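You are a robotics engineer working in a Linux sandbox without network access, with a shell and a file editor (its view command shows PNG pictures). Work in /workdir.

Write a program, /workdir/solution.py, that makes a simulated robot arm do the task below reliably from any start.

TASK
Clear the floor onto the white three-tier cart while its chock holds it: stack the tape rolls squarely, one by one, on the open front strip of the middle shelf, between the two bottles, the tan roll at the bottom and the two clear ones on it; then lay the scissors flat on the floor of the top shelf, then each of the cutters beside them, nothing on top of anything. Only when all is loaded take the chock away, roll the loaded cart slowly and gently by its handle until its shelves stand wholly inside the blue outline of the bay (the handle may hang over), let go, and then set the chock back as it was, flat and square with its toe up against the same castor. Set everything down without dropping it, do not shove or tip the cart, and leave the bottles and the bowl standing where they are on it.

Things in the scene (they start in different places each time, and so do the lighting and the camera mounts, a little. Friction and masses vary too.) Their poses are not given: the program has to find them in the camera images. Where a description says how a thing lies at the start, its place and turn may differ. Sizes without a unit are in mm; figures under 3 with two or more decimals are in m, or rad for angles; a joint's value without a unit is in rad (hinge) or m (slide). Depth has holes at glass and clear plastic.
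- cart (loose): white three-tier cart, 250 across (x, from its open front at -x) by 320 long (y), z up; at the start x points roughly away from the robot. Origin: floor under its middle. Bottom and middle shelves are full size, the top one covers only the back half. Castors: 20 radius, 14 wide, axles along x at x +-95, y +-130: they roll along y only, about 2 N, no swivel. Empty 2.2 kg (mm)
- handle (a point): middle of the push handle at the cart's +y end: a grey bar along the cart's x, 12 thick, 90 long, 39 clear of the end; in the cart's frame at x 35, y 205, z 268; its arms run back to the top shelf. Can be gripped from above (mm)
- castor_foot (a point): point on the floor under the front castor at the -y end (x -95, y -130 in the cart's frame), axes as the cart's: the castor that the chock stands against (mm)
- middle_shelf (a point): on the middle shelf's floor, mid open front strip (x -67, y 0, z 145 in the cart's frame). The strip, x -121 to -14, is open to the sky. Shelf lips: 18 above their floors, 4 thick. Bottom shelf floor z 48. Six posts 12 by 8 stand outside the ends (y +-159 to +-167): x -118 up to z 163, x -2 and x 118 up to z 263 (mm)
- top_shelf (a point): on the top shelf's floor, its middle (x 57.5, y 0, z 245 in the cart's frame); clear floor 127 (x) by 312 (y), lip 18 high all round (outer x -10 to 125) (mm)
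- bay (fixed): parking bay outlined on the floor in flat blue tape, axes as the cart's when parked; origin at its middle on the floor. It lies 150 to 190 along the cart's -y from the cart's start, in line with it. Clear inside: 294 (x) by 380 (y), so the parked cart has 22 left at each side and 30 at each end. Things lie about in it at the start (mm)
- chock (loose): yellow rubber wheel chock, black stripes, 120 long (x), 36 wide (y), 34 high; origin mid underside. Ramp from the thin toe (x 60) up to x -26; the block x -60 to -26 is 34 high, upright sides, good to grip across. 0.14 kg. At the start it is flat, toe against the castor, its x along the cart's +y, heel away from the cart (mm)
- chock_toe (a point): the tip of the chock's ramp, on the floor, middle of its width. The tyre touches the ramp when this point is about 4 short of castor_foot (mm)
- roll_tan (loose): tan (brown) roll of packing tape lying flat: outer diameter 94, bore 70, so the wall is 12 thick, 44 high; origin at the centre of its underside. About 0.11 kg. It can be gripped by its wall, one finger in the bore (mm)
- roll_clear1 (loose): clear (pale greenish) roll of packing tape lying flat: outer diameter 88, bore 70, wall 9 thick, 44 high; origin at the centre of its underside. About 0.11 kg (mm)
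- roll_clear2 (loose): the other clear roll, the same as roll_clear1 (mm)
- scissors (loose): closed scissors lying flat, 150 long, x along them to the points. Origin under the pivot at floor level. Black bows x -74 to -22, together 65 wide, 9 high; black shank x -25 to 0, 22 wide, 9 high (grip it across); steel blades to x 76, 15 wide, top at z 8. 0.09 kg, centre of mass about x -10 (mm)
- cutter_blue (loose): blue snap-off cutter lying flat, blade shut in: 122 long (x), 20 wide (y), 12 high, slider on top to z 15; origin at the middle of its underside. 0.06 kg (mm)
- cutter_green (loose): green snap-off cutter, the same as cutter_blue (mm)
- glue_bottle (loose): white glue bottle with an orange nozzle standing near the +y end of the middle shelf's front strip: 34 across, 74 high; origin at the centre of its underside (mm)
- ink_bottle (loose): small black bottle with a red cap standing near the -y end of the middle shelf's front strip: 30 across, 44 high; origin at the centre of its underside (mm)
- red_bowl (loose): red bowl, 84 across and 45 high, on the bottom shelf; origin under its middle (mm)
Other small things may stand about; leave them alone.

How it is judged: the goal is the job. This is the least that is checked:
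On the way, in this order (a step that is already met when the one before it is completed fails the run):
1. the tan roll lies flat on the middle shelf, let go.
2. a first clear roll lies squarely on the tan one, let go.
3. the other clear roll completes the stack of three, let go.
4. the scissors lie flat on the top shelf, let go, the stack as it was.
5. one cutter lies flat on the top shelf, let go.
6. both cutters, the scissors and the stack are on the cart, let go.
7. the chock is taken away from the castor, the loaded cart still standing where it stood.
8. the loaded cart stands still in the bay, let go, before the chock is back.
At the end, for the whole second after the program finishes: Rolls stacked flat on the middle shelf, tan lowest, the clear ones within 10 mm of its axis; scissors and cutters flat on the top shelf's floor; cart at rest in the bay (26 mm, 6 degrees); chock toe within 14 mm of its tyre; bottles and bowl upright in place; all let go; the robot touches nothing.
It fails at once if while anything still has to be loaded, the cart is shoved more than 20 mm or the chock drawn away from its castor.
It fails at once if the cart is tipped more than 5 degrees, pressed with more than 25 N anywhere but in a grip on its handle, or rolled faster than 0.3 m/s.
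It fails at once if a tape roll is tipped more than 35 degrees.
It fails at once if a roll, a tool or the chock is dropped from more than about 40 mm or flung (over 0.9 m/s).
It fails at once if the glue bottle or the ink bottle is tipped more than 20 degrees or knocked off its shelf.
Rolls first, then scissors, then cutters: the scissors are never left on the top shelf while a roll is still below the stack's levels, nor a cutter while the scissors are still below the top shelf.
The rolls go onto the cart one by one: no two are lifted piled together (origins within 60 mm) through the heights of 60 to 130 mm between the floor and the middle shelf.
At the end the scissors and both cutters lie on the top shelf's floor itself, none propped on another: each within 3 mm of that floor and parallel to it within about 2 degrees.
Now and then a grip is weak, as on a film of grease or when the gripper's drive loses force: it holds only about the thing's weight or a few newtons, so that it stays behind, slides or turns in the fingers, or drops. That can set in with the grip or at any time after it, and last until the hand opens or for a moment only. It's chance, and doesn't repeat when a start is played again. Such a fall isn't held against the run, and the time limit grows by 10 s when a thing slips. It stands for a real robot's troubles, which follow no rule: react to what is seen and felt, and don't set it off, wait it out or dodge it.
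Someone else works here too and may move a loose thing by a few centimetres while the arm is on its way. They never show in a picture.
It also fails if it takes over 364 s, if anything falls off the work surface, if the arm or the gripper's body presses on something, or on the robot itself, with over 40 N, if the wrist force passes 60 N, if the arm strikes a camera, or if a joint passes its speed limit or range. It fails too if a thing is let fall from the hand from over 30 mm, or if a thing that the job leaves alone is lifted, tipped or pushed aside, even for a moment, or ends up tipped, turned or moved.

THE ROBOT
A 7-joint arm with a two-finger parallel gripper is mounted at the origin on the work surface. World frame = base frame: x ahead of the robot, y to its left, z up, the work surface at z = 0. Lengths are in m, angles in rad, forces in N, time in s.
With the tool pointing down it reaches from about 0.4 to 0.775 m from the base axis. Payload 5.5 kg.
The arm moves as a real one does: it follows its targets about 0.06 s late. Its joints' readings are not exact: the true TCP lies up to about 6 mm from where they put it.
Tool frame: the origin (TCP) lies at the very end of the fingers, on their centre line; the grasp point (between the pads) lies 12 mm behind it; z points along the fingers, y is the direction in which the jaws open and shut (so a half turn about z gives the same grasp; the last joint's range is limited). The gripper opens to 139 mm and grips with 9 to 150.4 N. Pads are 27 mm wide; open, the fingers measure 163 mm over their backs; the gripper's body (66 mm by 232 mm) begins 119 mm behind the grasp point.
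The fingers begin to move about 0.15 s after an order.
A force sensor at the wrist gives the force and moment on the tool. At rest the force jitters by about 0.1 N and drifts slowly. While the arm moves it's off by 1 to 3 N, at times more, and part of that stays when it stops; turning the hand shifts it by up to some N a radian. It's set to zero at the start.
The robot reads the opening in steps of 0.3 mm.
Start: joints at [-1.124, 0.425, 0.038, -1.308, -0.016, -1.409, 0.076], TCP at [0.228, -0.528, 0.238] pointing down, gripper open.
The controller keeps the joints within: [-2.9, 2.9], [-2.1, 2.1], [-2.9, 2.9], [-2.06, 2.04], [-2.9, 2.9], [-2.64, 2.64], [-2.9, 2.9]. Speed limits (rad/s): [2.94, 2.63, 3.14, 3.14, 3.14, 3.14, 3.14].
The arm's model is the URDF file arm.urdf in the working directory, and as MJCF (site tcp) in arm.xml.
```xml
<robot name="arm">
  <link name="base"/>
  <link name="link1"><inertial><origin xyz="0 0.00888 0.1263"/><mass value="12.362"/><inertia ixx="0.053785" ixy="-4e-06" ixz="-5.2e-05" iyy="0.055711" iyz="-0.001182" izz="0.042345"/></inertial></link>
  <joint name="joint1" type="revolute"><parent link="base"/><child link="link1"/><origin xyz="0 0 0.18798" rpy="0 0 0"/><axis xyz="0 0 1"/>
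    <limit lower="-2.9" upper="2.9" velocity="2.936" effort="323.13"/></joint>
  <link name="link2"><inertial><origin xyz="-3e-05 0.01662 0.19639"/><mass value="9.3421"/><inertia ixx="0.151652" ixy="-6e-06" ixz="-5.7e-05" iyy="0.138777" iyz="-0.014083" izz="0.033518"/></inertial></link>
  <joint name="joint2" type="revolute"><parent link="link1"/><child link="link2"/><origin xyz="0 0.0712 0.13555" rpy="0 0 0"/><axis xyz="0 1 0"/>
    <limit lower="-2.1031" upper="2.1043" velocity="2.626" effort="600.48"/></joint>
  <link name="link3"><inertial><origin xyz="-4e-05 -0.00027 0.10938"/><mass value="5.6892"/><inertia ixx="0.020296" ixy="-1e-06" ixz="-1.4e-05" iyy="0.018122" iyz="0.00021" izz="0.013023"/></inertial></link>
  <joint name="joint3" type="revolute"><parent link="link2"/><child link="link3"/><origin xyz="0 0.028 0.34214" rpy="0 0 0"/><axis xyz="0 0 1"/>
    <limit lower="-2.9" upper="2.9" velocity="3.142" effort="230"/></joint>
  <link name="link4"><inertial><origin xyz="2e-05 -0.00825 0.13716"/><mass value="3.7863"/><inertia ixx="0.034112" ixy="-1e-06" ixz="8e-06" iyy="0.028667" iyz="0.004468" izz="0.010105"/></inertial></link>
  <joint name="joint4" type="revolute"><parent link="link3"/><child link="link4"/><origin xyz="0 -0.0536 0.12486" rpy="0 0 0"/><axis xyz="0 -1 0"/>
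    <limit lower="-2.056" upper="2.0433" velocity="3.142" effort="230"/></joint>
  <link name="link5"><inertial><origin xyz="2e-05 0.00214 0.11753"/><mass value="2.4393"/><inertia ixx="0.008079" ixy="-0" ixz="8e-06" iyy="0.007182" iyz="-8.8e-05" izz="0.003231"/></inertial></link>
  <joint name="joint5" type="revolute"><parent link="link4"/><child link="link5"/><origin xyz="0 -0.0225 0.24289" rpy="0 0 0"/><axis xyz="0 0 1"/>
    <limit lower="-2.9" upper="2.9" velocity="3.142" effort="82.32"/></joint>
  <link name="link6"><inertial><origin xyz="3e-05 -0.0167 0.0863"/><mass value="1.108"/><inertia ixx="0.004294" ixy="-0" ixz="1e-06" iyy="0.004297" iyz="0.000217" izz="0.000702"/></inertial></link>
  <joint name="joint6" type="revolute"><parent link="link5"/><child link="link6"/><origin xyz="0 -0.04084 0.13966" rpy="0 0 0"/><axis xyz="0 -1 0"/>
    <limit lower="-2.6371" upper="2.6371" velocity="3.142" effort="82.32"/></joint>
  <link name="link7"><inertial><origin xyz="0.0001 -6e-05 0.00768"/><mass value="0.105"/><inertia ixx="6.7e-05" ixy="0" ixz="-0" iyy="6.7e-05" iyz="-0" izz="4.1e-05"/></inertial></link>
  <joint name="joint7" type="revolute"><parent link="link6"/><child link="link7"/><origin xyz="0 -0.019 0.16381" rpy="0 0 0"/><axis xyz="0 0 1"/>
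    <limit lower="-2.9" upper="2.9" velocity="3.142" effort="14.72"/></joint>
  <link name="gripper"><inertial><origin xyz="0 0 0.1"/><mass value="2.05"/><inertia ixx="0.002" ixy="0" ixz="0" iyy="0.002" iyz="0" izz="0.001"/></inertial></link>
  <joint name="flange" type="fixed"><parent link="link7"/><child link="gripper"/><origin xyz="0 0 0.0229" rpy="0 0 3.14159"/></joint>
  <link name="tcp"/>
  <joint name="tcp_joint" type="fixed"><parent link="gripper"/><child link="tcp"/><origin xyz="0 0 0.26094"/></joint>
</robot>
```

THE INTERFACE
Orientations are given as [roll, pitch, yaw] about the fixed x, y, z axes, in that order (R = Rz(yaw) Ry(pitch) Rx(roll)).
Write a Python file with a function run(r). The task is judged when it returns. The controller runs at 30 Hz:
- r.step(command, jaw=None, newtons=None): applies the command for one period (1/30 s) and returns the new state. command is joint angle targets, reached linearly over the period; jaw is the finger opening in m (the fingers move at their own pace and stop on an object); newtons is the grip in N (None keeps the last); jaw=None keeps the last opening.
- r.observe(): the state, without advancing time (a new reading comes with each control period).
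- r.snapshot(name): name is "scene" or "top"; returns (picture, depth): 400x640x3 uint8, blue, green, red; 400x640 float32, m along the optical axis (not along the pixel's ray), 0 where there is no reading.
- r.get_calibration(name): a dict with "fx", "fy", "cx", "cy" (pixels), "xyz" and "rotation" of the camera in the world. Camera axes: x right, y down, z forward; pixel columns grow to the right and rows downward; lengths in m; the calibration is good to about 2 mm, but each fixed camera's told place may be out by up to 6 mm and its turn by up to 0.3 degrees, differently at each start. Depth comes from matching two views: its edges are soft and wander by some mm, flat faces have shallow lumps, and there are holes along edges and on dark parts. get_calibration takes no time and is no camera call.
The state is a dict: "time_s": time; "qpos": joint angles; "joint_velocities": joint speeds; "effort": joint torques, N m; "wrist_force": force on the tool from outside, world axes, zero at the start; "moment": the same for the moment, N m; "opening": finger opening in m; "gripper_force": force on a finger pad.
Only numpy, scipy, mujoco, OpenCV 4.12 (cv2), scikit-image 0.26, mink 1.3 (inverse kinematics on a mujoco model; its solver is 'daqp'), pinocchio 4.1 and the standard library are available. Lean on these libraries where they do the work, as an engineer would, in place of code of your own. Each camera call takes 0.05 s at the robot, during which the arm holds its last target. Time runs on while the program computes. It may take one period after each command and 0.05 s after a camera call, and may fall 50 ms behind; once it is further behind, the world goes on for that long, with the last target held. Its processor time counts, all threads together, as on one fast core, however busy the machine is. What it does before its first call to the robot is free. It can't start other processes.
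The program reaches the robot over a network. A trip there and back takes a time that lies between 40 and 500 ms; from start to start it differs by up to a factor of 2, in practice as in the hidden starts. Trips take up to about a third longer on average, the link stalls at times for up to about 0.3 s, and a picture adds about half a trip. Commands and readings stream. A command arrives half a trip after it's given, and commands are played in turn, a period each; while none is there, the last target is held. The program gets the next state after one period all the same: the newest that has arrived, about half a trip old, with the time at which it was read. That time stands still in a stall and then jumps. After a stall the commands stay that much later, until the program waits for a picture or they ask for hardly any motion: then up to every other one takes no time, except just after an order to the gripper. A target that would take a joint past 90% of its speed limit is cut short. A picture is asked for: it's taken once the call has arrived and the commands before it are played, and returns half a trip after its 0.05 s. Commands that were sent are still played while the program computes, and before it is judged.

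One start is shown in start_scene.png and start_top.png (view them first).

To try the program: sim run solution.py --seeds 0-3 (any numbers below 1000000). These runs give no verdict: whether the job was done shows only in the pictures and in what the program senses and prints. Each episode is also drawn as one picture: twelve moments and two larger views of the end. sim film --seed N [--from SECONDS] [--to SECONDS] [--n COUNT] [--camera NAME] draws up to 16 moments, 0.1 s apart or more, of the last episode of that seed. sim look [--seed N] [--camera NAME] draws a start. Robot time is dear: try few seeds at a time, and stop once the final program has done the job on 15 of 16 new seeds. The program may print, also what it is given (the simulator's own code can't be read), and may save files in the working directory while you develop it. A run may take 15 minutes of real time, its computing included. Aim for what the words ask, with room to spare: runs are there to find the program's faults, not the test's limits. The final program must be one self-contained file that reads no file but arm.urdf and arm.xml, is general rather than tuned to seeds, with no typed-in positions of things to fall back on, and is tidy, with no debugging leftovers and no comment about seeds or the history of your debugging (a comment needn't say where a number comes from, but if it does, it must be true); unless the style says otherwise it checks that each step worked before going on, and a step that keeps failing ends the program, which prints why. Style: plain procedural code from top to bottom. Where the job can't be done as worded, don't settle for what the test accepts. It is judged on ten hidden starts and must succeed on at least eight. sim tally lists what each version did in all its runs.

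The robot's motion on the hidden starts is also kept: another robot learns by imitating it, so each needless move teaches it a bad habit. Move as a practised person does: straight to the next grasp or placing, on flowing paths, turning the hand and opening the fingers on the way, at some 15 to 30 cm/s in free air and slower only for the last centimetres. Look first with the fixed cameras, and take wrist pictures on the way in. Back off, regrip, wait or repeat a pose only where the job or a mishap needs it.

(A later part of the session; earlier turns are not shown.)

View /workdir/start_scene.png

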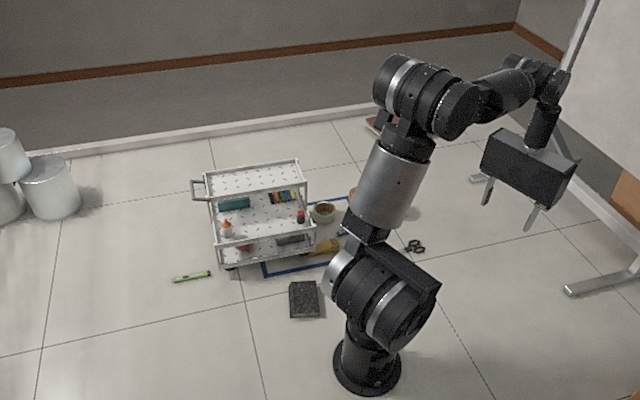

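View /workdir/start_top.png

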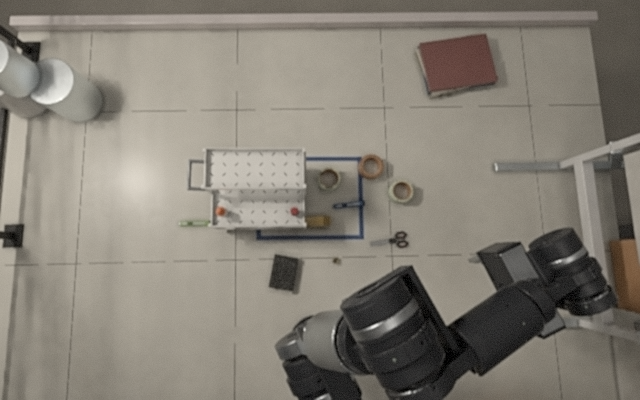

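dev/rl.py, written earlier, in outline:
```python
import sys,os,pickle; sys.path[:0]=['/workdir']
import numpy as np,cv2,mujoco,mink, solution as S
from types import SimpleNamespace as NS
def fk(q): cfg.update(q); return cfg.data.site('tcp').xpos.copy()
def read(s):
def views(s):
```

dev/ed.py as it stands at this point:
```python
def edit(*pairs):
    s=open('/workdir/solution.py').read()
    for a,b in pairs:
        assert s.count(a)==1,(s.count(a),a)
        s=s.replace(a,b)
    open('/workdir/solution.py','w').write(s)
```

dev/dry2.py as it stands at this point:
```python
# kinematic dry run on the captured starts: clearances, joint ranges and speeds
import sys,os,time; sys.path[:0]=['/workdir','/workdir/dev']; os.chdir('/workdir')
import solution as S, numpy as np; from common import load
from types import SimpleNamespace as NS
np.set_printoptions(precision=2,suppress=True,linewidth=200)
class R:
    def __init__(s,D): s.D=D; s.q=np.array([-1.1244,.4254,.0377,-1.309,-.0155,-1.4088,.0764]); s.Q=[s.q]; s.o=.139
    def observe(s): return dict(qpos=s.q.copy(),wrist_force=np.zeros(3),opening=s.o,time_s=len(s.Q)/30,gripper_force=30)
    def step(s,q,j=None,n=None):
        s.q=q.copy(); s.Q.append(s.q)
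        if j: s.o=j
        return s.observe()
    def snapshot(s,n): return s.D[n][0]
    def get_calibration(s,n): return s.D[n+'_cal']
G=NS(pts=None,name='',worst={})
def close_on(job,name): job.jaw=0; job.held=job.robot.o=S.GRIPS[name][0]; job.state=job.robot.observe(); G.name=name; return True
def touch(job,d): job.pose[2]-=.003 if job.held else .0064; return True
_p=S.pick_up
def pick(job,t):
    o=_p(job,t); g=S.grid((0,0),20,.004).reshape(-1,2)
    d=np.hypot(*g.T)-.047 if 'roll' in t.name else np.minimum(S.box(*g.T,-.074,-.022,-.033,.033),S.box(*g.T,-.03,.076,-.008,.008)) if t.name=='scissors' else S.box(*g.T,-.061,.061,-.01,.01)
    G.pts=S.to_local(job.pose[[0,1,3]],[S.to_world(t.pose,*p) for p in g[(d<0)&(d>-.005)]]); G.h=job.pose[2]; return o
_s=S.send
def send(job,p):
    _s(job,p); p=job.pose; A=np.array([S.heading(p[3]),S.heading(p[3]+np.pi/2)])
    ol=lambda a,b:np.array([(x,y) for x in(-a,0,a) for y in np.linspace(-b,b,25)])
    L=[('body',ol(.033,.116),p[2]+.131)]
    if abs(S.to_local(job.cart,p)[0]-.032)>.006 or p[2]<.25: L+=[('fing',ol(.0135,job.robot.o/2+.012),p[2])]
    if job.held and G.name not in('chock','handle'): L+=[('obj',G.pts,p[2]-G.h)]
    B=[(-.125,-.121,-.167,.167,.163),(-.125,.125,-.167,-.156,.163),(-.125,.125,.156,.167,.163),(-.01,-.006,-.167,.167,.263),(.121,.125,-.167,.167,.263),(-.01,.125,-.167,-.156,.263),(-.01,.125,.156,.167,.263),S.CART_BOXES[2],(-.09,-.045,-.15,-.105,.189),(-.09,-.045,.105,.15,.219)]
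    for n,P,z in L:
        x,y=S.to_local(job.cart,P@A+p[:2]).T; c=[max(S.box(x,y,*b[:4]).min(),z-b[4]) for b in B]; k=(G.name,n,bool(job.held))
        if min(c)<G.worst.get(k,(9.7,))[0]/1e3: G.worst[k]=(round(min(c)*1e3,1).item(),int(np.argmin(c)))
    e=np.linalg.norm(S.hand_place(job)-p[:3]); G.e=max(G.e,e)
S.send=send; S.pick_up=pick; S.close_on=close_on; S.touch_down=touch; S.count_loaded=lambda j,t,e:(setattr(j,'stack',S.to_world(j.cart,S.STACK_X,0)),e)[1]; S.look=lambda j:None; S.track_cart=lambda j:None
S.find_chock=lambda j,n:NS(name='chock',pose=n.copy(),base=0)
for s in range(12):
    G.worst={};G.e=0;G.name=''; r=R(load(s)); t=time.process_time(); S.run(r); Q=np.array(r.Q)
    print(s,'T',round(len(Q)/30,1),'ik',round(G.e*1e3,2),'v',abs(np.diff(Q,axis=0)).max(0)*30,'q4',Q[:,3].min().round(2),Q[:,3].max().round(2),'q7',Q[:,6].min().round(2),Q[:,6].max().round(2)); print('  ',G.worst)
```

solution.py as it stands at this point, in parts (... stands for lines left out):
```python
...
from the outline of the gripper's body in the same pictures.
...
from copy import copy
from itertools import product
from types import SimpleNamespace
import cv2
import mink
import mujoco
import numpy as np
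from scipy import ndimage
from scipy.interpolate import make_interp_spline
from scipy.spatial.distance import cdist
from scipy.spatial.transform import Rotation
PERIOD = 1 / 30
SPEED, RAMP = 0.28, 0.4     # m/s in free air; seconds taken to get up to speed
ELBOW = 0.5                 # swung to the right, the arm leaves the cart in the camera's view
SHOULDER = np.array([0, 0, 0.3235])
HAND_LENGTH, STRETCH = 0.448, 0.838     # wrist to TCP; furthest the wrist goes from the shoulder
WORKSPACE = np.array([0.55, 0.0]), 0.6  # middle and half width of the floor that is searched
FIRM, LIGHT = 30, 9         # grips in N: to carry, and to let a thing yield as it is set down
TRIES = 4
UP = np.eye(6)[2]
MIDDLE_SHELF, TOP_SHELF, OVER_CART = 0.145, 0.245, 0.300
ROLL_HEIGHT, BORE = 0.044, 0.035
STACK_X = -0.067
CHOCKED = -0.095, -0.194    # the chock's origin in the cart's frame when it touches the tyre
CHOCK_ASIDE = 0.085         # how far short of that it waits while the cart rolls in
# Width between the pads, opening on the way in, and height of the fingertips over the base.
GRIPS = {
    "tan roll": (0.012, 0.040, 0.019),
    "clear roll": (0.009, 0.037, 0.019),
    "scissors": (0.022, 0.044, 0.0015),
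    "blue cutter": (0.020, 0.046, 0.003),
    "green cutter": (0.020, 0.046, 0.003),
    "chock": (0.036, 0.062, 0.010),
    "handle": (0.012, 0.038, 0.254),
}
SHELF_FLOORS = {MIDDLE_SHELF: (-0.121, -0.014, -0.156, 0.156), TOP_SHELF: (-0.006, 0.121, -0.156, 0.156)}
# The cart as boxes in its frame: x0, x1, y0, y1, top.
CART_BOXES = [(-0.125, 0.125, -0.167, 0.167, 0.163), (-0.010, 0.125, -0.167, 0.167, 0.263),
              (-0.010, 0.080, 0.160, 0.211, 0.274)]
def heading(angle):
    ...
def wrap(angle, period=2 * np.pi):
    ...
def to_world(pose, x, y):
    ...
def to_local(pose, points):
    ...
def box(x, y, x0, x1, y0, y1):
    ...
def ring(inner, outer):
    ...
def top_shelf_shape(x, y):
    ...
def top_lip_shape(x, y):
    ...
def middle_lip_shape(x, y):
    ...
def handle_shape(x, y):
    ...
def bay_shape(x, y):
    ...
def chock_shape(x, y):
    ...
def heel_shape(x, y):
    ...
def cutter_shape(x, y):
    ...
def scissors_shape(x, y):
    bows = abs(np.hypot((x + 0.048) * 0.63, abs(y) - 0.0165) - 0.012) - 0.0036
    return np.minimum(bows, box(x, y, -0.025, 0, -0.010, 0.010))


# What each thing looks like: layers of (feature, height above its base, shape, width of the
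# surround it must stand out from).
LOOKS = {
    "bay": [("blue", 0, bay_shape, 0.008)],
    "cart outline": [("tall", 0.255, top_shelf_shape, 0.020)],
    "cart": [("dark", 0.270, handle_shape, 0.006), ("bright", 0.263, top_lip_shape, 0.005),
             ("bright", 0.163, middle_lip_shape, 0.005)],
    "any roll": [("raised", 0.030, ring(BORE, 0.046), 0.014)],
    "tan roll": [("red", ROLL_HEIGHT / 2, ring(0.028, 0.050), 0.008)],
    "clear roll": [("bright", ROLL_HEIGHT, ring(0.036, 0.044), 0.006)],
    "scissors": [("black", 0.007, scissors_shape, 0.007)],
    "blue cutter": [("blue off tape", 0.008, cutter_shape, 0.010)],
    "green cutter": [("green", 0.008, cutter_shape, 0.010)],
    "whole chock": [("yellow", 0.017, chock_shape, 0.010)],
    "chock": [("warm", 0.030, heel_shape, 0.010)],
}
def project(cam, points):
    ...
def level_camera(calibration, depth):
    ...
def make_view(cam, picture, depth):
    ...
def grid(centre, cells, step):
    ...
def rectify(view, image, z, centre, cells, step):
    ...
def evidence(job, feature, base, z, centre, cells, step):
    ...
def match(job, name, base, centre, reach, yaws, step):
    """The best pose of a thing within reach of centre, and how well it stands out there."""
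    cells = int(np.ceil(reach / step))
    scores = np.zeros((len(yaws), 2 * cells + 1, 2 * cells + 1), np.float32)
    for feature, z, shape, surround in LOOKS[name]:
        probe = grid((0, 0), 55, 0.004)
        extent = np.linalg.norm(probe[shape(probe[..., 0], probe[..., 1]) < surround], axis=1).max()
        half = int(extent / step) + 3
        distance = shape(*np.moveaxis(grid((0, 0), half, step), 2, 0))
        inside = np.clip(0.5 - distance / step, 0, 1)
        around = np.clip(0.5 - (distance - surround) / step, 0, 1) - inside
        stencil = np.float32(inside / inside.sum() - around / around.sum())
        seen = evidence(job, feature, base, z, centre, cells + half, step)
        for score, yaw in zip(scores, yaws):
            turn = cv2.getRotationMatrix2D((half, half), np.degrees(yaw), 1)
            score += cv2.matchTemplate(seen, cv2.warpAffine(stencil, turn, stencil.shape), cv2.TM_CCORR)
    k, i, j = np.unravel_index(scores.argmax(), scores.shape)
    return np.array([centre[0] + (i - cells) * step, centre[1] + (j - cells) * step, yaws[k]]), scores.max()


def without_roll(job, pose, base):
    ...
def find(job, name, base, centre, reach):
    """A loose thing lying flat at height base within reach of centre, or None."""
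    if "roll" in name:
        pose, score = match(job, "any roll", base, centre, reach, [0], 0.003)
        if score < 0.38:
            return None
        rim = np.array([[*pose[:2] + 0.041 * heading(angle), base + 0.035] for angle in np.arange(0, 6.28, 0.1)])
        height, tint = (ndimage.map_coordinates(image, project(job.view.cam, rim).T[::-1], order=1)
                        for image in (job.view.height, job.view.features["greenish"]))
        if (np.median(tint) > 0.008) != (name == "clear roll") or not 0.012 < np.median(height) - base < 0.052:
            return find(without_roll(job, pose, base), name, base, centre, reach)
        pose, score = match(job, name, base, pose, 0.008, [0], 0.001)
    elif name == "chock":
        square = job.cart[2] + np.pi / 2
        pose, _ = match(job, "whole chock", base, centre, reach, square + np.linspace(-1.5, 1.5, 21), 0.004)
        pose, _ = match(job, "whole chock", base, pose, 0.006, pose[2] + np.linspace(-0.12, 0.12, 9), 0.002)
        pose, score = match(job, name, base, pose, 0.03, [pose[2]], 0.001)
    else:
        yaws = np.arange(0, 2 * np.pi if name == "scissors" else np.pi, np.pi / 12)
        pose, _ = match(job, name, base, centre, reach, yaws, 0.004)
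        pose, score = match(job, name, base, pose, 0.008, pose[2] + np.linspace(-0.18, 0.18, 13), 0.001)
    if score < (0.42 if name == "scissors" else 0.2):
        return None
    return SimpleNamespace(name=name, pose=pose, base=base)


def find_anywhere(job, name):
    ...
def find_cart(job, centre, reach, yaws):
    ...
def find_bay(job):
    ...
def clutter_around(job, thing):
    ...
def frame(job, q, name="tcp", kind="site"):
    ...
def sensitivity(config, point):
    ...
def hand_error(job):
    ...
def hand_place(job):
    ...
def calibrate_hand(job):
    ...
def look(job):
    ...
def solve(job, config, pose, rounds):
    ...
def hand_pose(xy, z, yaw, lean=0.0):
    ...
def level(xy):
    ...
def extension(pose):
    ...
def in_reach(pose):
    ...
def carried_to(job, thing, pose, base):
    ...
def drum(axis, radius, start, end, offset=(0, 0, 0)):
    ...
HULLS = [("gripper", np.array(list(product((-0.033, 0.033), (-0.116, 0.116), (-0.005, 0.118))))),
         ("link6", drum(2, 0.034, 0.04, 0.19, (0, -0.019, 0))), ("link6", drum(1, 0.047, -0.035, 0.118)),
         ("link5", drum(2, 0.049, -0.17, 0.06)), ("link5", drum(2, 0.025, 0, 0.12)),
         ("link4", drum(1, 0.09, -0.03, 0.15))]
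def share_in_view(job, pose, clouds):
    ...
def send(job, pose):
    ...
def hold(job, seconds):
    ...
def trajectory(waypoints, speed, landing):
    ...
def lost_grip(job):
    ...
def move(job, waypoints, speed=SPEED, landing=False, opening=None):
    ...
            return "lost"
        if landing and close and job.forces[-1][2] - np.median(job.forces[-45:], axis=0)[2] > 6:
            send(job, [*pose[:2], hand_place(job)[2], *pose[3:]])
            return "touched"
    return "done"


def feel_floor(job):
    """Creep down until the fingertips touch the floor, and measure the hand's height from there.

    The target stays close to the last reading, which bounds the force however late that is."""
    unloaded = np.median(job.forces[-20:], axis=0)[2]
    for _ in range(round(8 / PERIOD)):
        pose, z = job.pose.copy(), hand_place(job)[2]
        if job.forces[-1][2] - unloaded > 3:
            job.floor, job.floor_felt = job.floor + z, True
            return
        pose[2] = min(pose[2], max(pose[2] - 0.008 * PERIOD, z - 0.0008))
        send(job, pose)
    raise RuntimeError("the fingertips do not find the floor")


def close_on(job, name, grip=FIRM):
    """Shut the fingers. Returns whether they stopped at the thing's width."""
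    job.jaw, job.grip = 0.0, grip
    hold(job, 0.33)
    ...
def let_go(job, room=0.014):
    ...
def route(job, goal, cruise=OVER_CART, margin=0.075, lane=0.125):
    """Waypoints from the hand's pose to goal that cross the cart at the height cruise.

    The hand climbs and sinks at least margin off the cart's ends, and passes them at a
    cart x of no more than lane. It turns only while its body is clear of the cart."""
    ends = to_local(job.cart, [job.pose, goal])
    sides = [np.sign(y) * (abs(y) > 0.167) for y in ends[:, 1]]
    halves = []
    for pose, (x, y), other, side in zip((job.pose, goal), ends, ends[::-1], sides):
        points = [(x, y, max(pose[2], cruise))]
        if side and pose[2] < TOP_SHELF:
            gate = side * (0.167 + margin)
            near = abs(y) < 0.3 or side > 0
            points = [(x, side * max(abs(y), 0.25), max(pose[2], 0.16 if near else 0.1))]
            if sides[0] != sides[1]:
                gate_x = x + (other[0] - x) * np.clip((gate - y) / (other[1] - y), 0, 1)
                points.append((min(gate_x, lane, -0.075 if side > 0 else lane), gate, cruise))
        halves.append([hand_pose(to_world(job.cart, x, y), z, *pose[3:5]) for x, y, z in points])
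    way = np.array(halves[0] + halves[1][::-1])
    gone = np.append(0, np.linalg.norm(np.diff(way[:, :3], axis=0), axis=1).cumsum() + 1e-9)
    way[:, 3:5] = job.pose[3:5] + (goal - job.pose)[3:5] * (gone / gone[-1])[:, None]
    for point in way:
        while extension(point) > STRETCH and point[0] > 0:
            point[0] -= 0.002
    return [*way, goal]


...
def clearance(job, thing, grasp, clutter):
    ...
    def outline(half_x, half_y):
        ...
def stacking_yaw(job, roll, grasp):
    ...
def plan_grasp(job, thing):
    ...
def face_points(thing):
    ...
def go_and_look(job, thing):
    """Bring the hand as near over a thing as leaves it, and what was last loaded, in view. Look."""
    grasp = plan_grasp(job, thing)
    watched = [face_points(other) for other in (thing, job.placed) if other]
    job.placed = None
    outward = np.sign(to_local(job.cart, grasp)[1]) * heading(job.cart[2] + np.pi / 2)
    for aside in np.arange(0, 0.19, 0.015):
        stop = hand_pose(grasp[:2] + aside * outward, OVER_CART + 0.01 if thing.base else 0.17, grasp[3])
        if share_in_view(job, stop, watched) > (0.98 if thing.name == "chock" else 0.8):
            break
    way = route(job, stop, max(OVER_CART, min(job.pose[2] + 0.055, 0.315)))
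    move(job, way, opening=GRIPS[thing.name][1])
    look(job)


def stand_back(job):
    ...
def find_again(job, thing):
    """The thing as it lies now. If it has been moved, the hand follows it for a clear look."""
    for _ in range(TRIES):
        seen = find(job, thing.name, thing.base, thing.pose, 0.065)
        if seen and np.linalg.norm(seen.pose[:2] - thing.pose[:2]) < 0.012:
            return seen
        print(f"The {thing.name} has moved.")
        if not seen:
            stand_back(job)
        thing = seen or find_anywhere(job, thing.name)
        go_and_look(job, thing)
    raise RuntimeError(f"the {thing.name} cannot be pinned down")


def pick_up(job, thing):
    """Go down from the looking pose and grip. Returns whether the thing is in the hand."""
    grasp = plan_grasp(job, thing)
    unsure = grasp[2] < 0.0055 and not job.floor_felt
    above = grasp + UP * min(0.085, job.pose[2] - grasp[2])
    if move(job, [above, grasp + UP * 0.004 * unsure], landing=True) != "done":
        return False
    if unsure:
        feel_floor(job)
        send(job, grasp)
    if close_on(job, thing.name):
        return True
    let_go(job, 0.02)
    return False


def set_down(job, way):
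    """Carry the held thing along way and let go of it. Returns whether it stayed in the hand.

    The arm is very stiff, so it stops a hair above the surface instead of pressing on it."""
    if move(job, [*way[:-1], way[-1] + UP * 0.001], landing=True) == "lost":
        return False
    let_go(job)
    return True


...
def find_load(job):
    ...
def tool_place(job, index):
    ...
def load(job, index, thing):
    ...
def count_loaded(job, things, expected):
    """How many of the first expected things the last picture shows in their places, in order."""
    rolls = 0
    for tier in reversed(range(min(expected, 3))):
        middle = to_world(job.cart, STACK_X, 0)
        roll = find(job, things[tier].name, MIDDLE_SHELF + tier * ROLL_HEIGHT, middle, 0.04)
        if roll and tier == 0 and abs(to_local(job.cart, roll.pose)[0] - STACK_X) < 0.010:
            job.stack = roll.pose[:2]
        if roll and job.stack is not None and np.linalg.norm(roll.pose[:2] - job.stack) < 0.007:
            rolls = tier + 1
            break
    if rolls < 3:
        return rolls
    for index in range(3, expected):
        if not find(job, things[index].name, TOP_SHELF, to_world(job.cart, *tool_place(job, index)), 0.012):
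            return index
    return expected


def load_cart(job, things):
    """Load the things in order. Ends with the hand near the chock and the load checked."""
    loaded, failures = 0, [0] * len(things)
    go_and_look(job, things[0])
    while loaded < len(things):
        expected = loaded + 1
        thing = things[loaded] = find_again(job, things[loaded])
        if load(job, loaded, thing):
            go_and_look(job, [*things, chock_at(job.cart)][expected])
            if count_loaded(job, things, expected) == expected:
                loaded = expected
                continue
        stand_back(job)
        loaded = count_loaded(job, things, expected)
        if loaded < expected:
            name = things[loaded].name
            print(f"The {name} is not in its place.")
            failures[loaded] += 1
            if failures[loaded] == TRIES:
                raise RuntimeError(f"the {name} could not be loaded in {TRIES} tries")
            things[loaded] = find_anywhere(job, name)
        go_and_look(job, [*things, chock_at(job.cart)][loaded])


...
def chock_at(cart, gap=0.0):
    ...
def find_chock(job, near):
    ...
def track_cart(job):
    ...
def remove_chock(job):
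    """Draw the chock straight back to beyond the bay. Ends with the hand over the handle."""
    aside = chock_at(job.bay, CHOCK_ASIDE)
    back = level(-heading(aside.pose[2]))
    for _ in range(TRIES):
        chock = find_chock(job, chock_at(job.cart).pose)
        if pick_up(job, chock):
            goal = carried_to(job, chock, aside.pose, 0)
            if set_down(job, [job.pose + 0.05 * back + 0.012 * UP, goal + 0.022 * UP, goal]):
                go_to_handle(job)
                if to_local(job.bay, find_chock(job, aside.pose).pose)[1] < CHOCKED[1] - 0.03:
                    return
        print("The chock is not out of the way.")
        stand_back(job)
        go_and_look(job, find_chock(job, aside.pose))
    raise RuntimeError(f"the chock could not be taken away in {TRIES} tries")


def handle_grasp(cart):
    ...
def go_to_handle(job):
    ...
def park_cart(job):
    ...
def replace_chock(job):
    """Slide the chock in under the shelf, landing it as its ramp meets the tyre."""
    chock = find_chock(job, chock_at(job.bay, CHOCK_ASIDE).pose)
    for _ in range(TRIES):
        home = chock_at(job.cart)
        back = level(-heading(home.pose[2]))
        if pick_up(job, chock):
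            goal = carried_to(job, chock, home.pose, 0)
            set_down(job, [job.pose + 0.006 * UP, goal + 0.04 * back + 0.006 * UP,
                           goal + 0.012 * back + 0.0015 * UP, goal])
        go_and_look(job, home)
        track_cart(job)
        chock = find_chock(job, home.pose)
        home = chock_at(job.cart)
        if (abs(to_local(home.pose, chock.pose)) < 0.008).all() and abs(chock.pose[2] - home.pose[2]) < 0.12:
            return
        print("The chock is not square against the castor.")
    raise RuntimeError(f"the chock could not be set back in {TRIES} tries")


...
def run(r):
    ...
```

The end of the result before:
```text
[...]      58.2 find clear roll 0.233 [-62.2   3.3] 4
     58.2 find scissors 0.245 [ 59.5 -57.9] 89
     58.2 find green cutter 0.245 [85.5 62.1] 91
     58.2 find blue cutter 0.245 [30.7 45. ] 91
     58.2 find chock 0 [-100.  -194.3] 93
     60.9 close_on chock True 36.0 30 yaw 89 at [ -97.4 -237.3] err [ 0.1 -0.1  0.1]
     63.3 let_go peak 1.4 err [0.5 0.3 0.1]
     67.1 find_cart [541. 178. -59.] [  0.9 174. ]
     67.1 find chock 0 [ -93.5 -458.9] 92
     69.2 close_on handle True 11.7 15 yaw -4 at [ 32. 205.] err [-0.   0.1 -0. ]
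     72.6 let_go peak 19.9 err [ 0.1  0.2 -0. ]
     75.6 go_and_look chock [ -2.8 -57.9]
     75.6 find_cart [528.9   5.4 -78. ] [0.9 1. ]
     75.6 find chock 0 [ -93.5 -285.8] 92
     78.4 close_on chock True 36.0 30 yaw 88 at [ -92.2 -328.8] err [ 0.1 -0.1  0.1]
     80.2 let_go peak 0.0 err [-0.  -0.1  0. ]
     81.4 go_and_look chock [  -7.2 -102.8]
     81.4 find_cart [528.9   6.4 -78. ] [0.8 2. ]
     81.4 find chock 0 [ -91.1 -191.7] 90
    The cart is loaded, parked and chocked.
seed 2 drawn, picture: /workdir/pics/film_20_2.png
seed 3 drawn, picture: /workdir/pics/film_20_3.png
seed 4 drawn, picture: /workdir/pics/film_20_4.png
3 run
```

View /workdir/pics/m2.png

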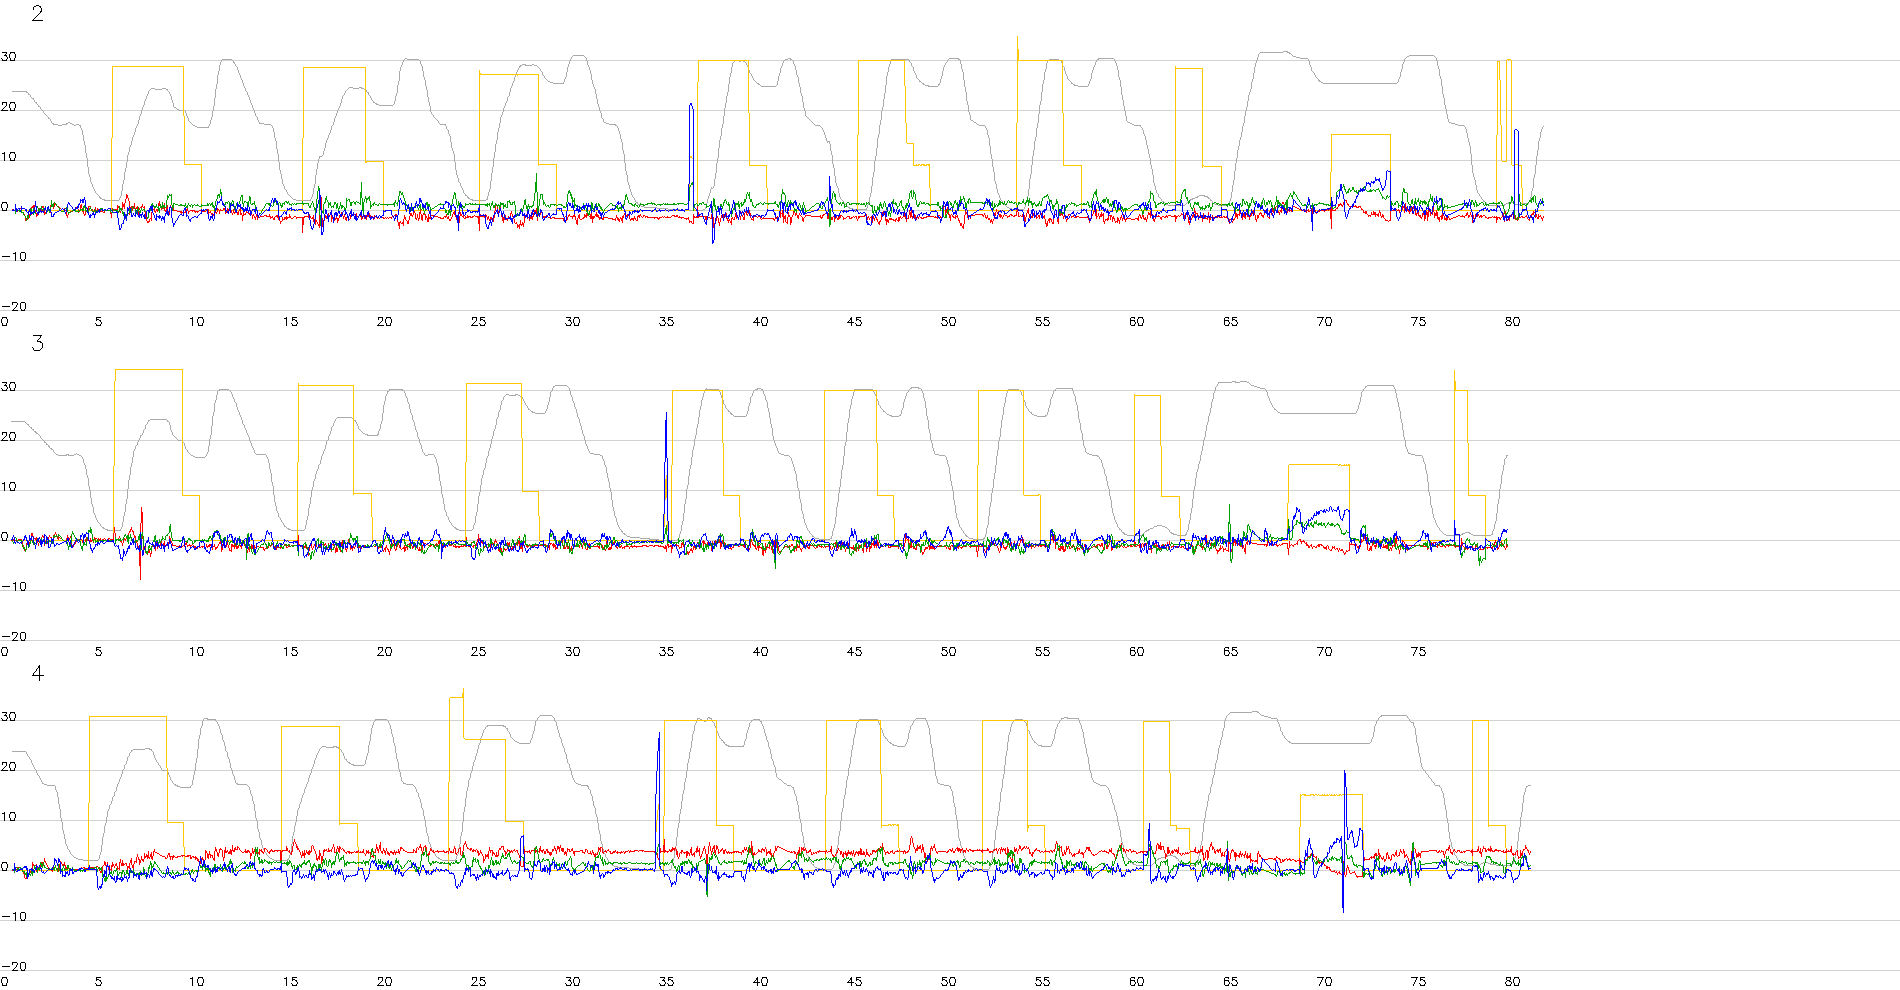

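```bash
cd /workdir/dev; cat > v9.py <<'E'
from rl import *
for s,t in((2,2.7),(3,2.5)):
    V=views(s); j=job0(V); p=S.find_anywhere(j,'tan roll').pose
    for l in read(s):
        if l[0]=='step' and abs(l[4]['time_s']-t)<.06: d=fk(l[4]['qpos'])-[*p[:2],0]; print(s,l[4]['time_s'],d*1e3,np.linalg.norm(d))
rows=[]
for s in(2,3,4):
    V=views(s); j=job0(V); o=[]
    for i,g in((-2,.085),(-1,0)):
        v=V[i]; c=S.chock_at(j.bay,g).pose; R=lambda im:S.rectify(v,im,.02,c,200,.0005); cm=lambda a:cv2.applyColorMap(np.clip(a*200,0,255).astype(np.uint8),cv2.COLORMAP_TURBO)
        j.view=v; o+=[R(v.pic),cm(S.evidence(j,'warm',0,.02,c,200,.0005)+.3)]
    rows.append(np.hstack(o))
cv2.imwrite('../pics/m.png',np.vstack(rows))
E
python v9.py;  python rl.py log 2 79.6 81 2;python rl.py log 3 78 79.1 2
```

View /workdir/pics/m.png

```text
2 2.6667 [-87.7 -45.5 180.1] 0.20541273478265037
2 2.6833 [-83.9 -43.1 179.3] 0.20259993217083638
2 2.725 [-74.7 -37.5 177.3] 0.19601942301823969
2 2.7583 [-68.1 -33.3 175.7] 0.19133382351855663
3 2.4583 [-157.9 -178.2  193.1] 0.306565957004217
3 2.4917 [-150.7 -172.4  191.8] 0.2987048458586274
3 2.5333 [-141.6 -165.2  190.2] 0.28895660677109825
3 2.5583 [-136.  -160.8  189.2] 0.2831573944374584
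79.62 [ 413.6 -346.3    8.5] [ 413.6 -346.5    8.6] [-2.6  1.1 -0.2] 0.0 30 37.0 0.0
79.68 [ 413.6 -346.3    8.5] [ 413.6 -346.5    8.6] [-1.4  1.4  0.8] 0.0 30 36.0 29.6
79.75 [ 413.6 -346.3    9.3] [ 413.6 -346.5    8.6] [-1.4  1.3  0.7] 0.0 30 36.0 29.6
79.82 [ 413.6 -346.2   12. ] [ 413.7 -346.5    8.6] [-2.   1.7  0.3] 0.0 30 36.0 22.5
79.88 [ 413.6 -341.8   13.5] [ 413.7 -346.5    8.6] [-1.4  1.3 -0.5] 0.0 30 36.0 10.1
79.96 [ 413.5 -334.3   14.2] [ 413.6 -346.4    8.6] [-0.9  0.4 -1.4] 0.0 30 36.0 9.6
80.02 [ 413.5 -323.9   14.5] [ 412.9 -345.2    9.5] [-1.8 -0.4 -1.6] 0.0 30 36.0 9.6
80.08 [ 413.5 -311.9   14.4] [ 413.1 -342.4   11.5] [-0.4 -1.  -1.2] 0.0 30 36.0 9.6
80.15 [ 413.6 -301.2   14.1] [ 412.7 -336.    13. ] [-1.9 -1.2 -2. ] 0.0 30 36.0 30.0
80.22 [ 413.8 -292.3   13.4] [ 412.6 -326.    13.9] [-1.6 -0.4 -1.2] 0.0 30 36.0 30.0
80.29 [ 414.1 -285.    12.6] [ 412.9 -312.3   14.4] [-2.   0.7 -1.3] 0.0 9 36.0 30.0
80.35 [ 414.5 -278.9   11.7] [ 413.5 -301.9   14.6] [-1.2  1.4 -1.3] 0.0 9 36.0 30.0
80.42 [ 414.8 -274.    11. ] [ 414.5 -292.1   14.5] [-1.2  2.7 -1.1] 0.0 9 36.0 9.2
80.48 [ 415.1 -270.    10.4] [ 415.3 -284.4   13.7] [-0.5  1.4 -0.9] 0.0 9 36.0 9.0
80.55 [ 415.3 -266.6   10. ] [ 415.4 -278.3   12.4] [-0.9  1.6  1.6] 0.0 9 36.0 9.0
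80.62 [ 415.4 -265.2   11.9] [ 415.8 -273.9   11.5] [-1.8 -1.4 16.1] 0.0 9 36.0 9.0
80.69 [ 415.4 -265.2   11.9] [ 416.1 -270.6   11. ] [-1.6 -2.  15.9] 50 9 36.0 9.0
80.76 [ 415.4 -265.2   11.9] [ 416.3 -267.6   10.7] [-1.5 -1.7 15.7] 50 9 36.0 9.0
80.82 [ 415.4 -265.2   11.9] [ 416.2 -265.4   11.1] [-1.5  3.  -1.3] 50 9 36.0 9.0
80.88 [ 415.4 -265.2   11.9] [ 416.2 -265.1   11.9] [-1.5  0.8 -0.9] 50 9 36.0 9.0
80.96 [ 415.4 -265.2   11.9] [ 416.1 -265.1   12. ] [-1.3  1.1  0.1] 50 9 39.4 0.0
78.01 [ 431.8 -295.5   12.6] [ 431.8 -315.2   14.5] [-1.5  0.1 -1.2] 0.0 9 36.0 29.8
78.08 [ 431.7 -289.5   11.7] [ 432.1 -305.3   14.7] [-1.   0.  -1.1] 0.0 9 36.0 29.8
78.15 [ 431.6 -284.7   11. ] [ 432.3 -296.5   14.1] [-1.4  0.1 -1.3] 0.0 9 36.0 8.9
78.22 [ 431.6 -280.7   10.5] [ 432.3 -290.3   12.7] [-1.6 -0.9 -1.4] 0.0 9 36.0 8.9
78.28 [ 431.5 -277.4   10.1] [ 431.9 -285.7   11.4] [-1.3 -0.8 -1.3] 0.0 9 36.0 8.9
78.34 [ 431.5 -274.7    9.9] [ 431.5 -281.3   10.3] [-1.2 -1.1 -1.7] 0.0 9 36.0 8.9
78.40 [ 431.4 -272.5    9.8] [ 431.4 -278.3    9.7] [-1.7 -0.8 -2.1] 0.0 9 36.0 8.9
78.47 [ 431.4 -270.7    9.7] [ 431.3 -275.2    9.5] [-1.9 -1.  -2. ] 0.0 9 36.0 8.9
78.54 [ 431.4 -269.3    9.6] [ 431.4 -273.     9.5] [-1.2 -0.9 -1.7] 0.0 9 36.0 8.9
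78.61 [ 431.4 -268.5    9.6] [ 431.5 -271.2    9.6] [-1.7 -0.8 -1.9] 0.0 9 36.0 9.0
78.68 [ 431.4 -267.8    9.6] [ 431.6 -269.8    9.8] [-2.  -5.1 -1.3] 0.0 9 36.0 9.0
78.74 [ 431.4 -267.5    9.6] [ 431.6 -269.1    9.8] [-1.8 -3.3 -1.4] 0.0 9 36.0 9.0
78.81 [ 431.4 -267.5    9.6] [ 431.6 -268.5    9.8] [-1.8 -4.5 -1.1] 50 9 36.0 9.0
78.88 [ 431.4 -267.5    9.6] [ 431.5 -267.8    9.6] [-1.8 -3.7 -1.7] 50 9 36.0 9.0
78.94 [ 431.4 -267.5    9.6] [ 431.5 -267.6    9.6] [-1.7 -3.6 -1.5] 50 9 36.0 9.0
79.01 [ 431.4 -267.5    9.6] [ 431.5 -267.6    9.6] [-1.8 -3.9 -1.3] 50 9 36.0 9.0
79.08 [ 431.4 -267.5    9.6] [ 431.5 -267.4    9.6] [-1.6 -1.2  0. ] 50 9 40.8 0.0
```

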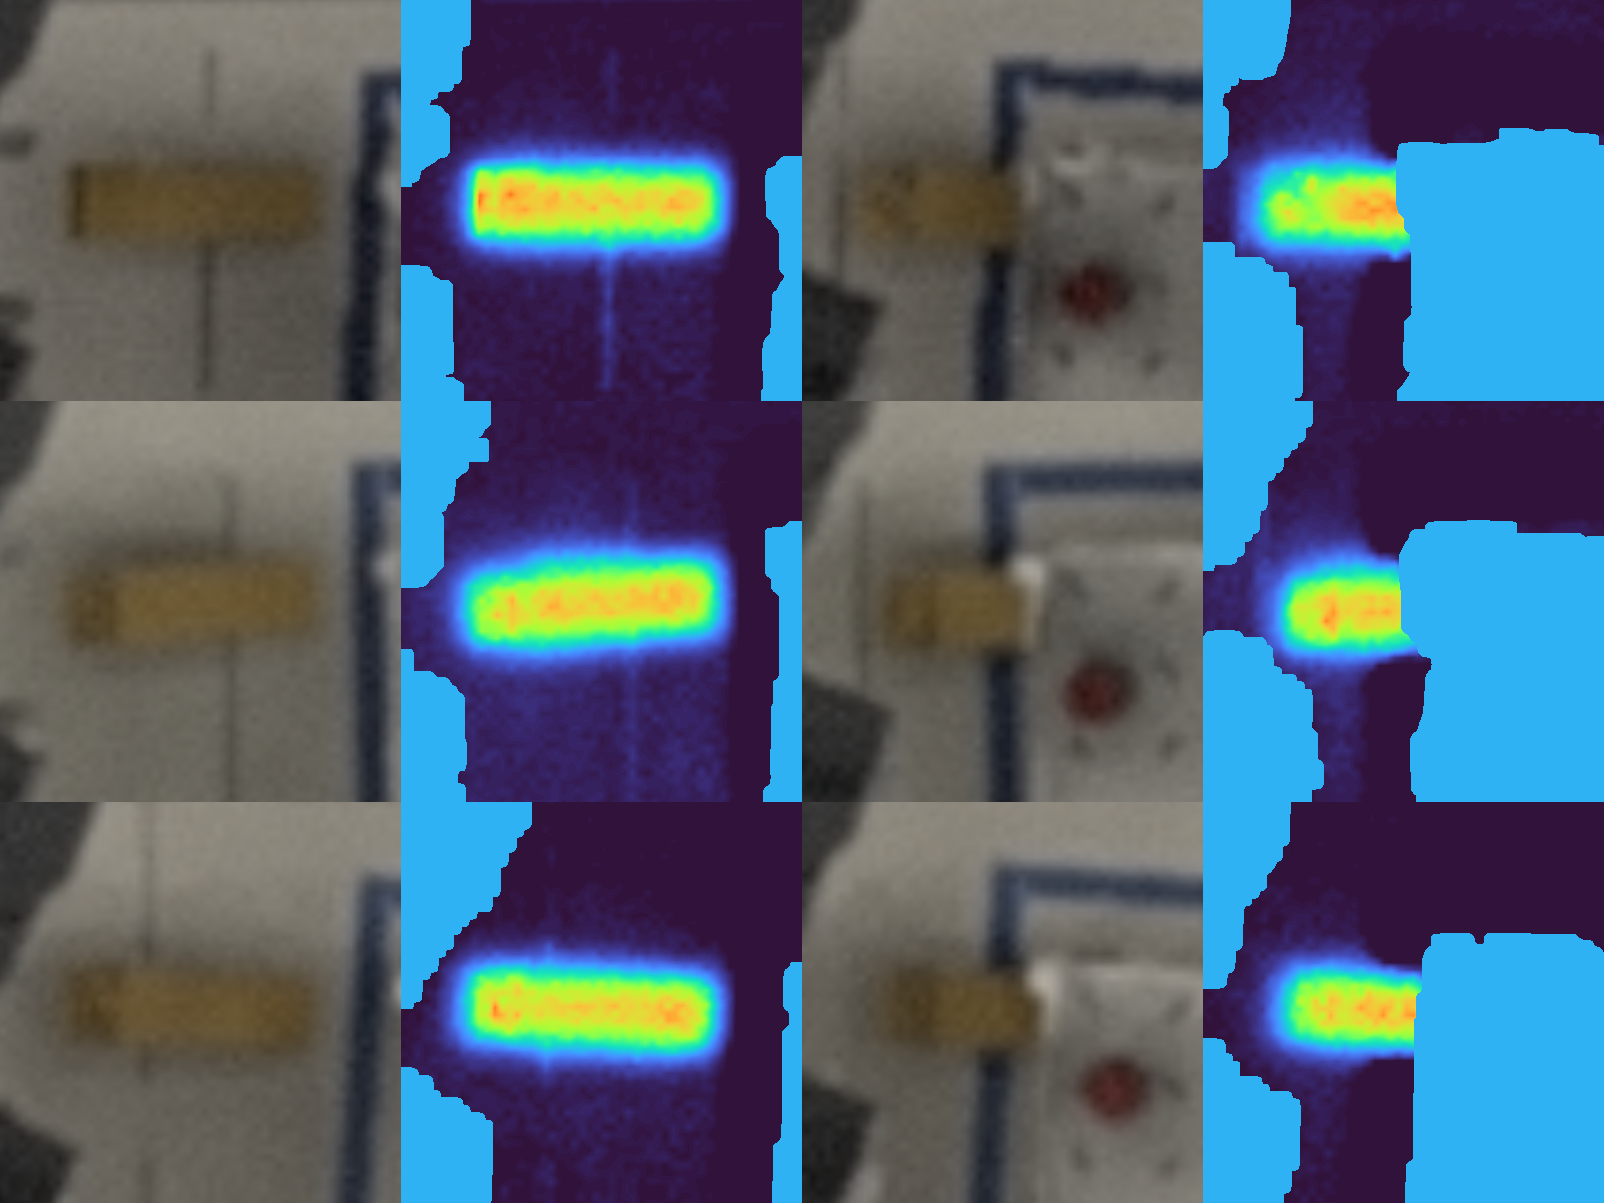

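```bash
cd /workdir/dev; python - <<'E'
from ed import edit
edit(('''        stencil = np.float32(inside / inside.sum() - around / around.sum())
''','''        # A lighter surround makes a half hidden cutter count as reaching on under its cover.
        stencil = np.float32(inside / inside.sum() - (0.5 if "cutter" in name else 1) * around / around.sum())
'''),
('''        pose, _ = match(job, "whole chock", base, pose, 0.006, pose[2] + np.linspace(-0.12, 0.12, 9), 0.002)
        pose, score = match(job, name, base, pose, 0.03, [pose[2]], 0.001)
''','''        pose, _ = match(job, name, base, pose, 0.04, pose[2] + np.linspace(-0.45, 0.45, 13), 0.002)
        yaw = square if abs(pose[2] - square) < 0.2 else pose[2]    # the pads square up the rest
        pose, score = match(job, name, base, pose, 0.012, [yaw], 0.001)
'''),
("pose, 0.008, pose[2] + np.linspace(-0.18","pose, 0.012, pose[2] + np.linspace(-0.18"),
('(0.42 if name == "scissors" else 0.2)','(0.42 if name == "scissors" else 0.17)'),
("(0.012, 0.040, 0.019)","(0.012, 0.064, 0.019)"),("(0.009, 0.037, 0.019)","(0.009, 0.058, 0.019)"),
("(0.022, 0.044, 0.0015)","(0.022, 0.048, 0.001)"),('"blue cutter": (0.020, 0.046, 0.003)','"blue cutter": (0.020, 0.046, 0.002)'),('"green cutter": (0.020, 0.046, 0.003)','"green cutter": (0.020, 0.046, 0.002)'),
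('''        stop = hand_pose(grasp[:2] + aside * outward, OVER_CART + 0.01 if thing.base else 0.17, grasp[3])
''','''        z = OVER_CART + 0.01 if thing.base else 0.08 + 0.6 * aside
        stop = hand_pose(grasp[:2] + aside * outward, z, grasp[3])
'''),
("points = [(x, side * max(abs(y), 0.25), max(pose[2], 0.16 if near else 0.1))]","points = [(x, side * max(abs(y) + 0.015 * near, 0.25), max(pose[2], 0.16 if near else 0.1))]"),
('''        if seen and np.linalg.norm(seen.pose[:2] - thing.pose[:2]) < 0.012:
''','''        if seen and (np.linalg.norm(seen.pose[:2] - thing.pose[:2]) < 0.012
                     or share_in_view(job, job.pose, [face_points(seen)]) > 0.7):
'''),
('''    unsure = grasp[2] < 0.0055 and not job.floor_felt
    above = grasp + UP * min(0.085, job.pose[2] - grasp[2])
    if move(job, [above, grasp + UP * 0.004 * unsure], landing=True) != "done":
        return False
    if unsure:
        feel_floor(job)
        send(job, grasp)
''','''    above = grasp + UP * min(0.085, job.pose[2] - grasp[2])
    way = route(job, above) if abs(grasp[3] - job.pose[3]) > 0.3 else [above]
    short = max(0, 0.003 - grasp[2])
    if move(job, [*way, grasp + UP * short], landing=True) != "done" and job.pose[2] > 0.007:
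        return False
    if short:
        skim_floor(job, grasp)
'''),
('''def feel_floor(job):
    """Creep down until the fingertips touch the floor, and measure the hand's height from there.

    The target stays close to the last reading, which bounds the force however late that is."""
    unloaded = np.median(job.forces[-20:], axis=0)[2]
    for _ in range(round(8 / PERIOD)):
        pose, z = job.pose.copy(), hand_place(job)[2]
        if job.forces[-1][2] - unloaded > 3:
            job.floor, job.floor_felt = job.floor + z, True
            return
        pose[2] = min(pose[2], max(pose[2] - 0.008 * PERIOD, z - 0.0008))
        send(job, pose)
    raise RuntimeError("the fingertips do not find the floor")
''','''def feel_floor(job):
    """Creep down until the fingertips touch the floor, and measure the hand's height from there.

    The target stays close to the last reading, which bounds the force however late that is."""
    unloaded = np.median(job.forces[-20:], axis=0)[2]
    for _ in range(round(8 / PERIOD)):
        pose, z = job.pose.copy(), hand_place(job)[2]
        if job.forces[-1][2] - unloaded > 3:
            job.floor, job.floor_felt = job.floor + z, True
            return
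        pose[2] = min(pose[2], max(pose[2] - 0.008 * PERIOD, z - 0.0008))
        send(job, pose)
    raise RuntimeError("the fingertips do not find the floor")
'''),
('''    short = max(0, 0.003 - grasp[2])
    if move(job, [*way, grasp + UP * short], landing=True) != "done" and job.pose[2] > 0.007:
        return False
    if short:
        skim_floor(job, grasp)
''','''    unsure = grasp[2] < 0.006 and not job.floor_felt
    if move(job, [*way, grasp + UP * 0.001 * unsure], landing=True) == "touched" and job.pose[2] > 0.006:
        return False
    if unsure:
        feel_floor(job)
        send(job, grasp)
'''),("(0.022, 0.048, 0.001)","(0.022, 0.048, 0.0018)"),('"blue cutter": (0.020, 0.046, 0.002)','"blue cutter": (0.020, 0.046, 0.0025)'),('"green cutter": (0.020, 0.046, 0.002)','"green cutter": (0.020, 0.046, 0.0025)'),
('''        if not find(job, things[index].name, TOP_SHELF, to_world(job.cart, *tool_place(job, index)), 0.012):
            return index
''','''        place = np.append(to_world(job.cart, *tool_place(job, index)), job.cart[2] + np.pi / 2)
        tool = find(job, things[index].name, TOP_SHELF, place, 0.02)
        if (not tool or (abs(to_local(place, tool.pose)) > (0.022, 0.010)).any()
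                or abs(wrap(tool.pose[2] - place[2], np.pi)) > 0.17):
            return index
'''),
('''    if move(job, [*way[:-1], way[-1] + UP * 0.001], landing=True) == "lost":
        return False
''','''    outcome = move(job, [*way[:-1], way[-1] + UP * 0.001], landing=True)
    if outcome == "lost":
        return False
    if outcome == "touched" and on_floor:   # the light grip lets a sagging thing right itself
        move(job, [way[-1]], speed=0.04)
'''),("def set_down(job, way):","def set_down(job, way, on_floor=False):"),
("goal + 0.022 * UP, goal]):","goal + 0.022 * UP, goal], on_floor=True):"),("0.0015 * UP, goal])","0.0015 * UP, goal], on_floor=True)"),
("(abs(to_local(home.pose, chock.pose)) < 0.008).all()","(abs(to_local(home.pose, chock.pose)) < 0.007).all()"),
('''        thing = things[loaded] = find_again(job, things[loaded])
        if load(job, loaded, thing):
''','''        if load(job, loaded, find_again(job, things[loaded])):
'''))
E
cat > v10.py <<'E'
from rl import *
_m=S.match; last=[0]
def m(*a):
    o=_m(*a); last[0]=round(float(o[1]),2); return o
S.match=m
for s in sys.argv[1:]:
    V=views(s); j=job0(V); j.cart[2]=j.bay[2]
    for n in('blue cutter','green cutter'):
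        o=[]
        for v in V[:8:2]:
            j.view=v; t=S.find(j,n,0,*S.WORKSPACE); o.append((t and S.to_local(j.cart,t.pose)*1e3,last[0]))
        print(s,n,*[x for y in o for x in y])
    for v in V[-2:]:
        j.view=v; S.track_cart(j); t=S.find_chock(j,S.chock_at(j.cart,.04).pose); print('  chock',S.to_local(j.cart,t.pose)*1e3,np.degrees(t.pose[2]-j.cart[2]),last)
E
python v10.py 2 3 4; sed -i 's/S.touch_down=touch/S.feel_floor=lambda j:None; S.clutter_around=lambda j,t,f=S.clutter_around:f(j,t)[:0 if t.name=="chock" else None]/' dry2.py; python dry2.py | grep -v ^The
```

```text
2 blue cutter [   7.7 -333.2] 0.39 [   6.7 -334.3] 0.41 [   6.8 -335.3] 0.39 [   6.7 -333.3] 0.38
2 green cutter [-42.1 323.9] 0.54 [-43.  321.9] 0.56 [-43.  321.9] 0.55 [-42.1 323.9] 0.54
  chock [ -91.8 -283.9] 90.0 [0.5]
  chock [ -92.2 -200.7] 90.0 [0.41]
3 blue cutter [-93.5 323.3] 0.37 [-93.5 323.3] 0.37 [-93.5 323.3] 0.36 [-93.5 323.3] 0.37
3 green cutter [ -38.7 -267.5] 0.56 [ -36.5 -248.5] 0.54 [ -38.7 -267.5] 0.56 [ -38.7 -266.5] 0.57
  chock [ -94.7 -286. ] 90.0 [0.41]
  chock [ -92.5 -196. ] 90.0 [0.43]
4 blue cutter [-43.9 254.6] 0.28 None 0.07 [-43.8 252.6] 0.26 [-43.9 254.6] 0.27
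4 green cutter [ -19.7 -405.4] 0.56 [ -20.8 -404.4] 0.56 None 0.07 [ -20.8 -403.4] 0.61
  chock [ -92.4 -285.9] 90.0 [0.44]
  chock [ -92.  -191.7] 90.0 [0.46]
Traceback (most recent call last):
  File "/workdir/dev/dry2.py", line 38, in <module>
    G.worst={};G.e=0;G.name=''; r=R(load(s)); t=time.process_time(); S.run(r); Q=np.array(r.Q)
                                                                     ~~~~~^^^
  File "/workdir/solution.py", line 915, in run
    park_cart(job)
    ~~~~~~~~~^^^^^
  File "/workdir/solution.py", line 856, in park_cart
    if close_on(job, "handle", FIRM / 2):
       ~~~~~~~~^^^^^^^^^^^^^^^^^^^^^^^^^
TypeError: close_on() takes 2 positional arguments but 3 were given
```

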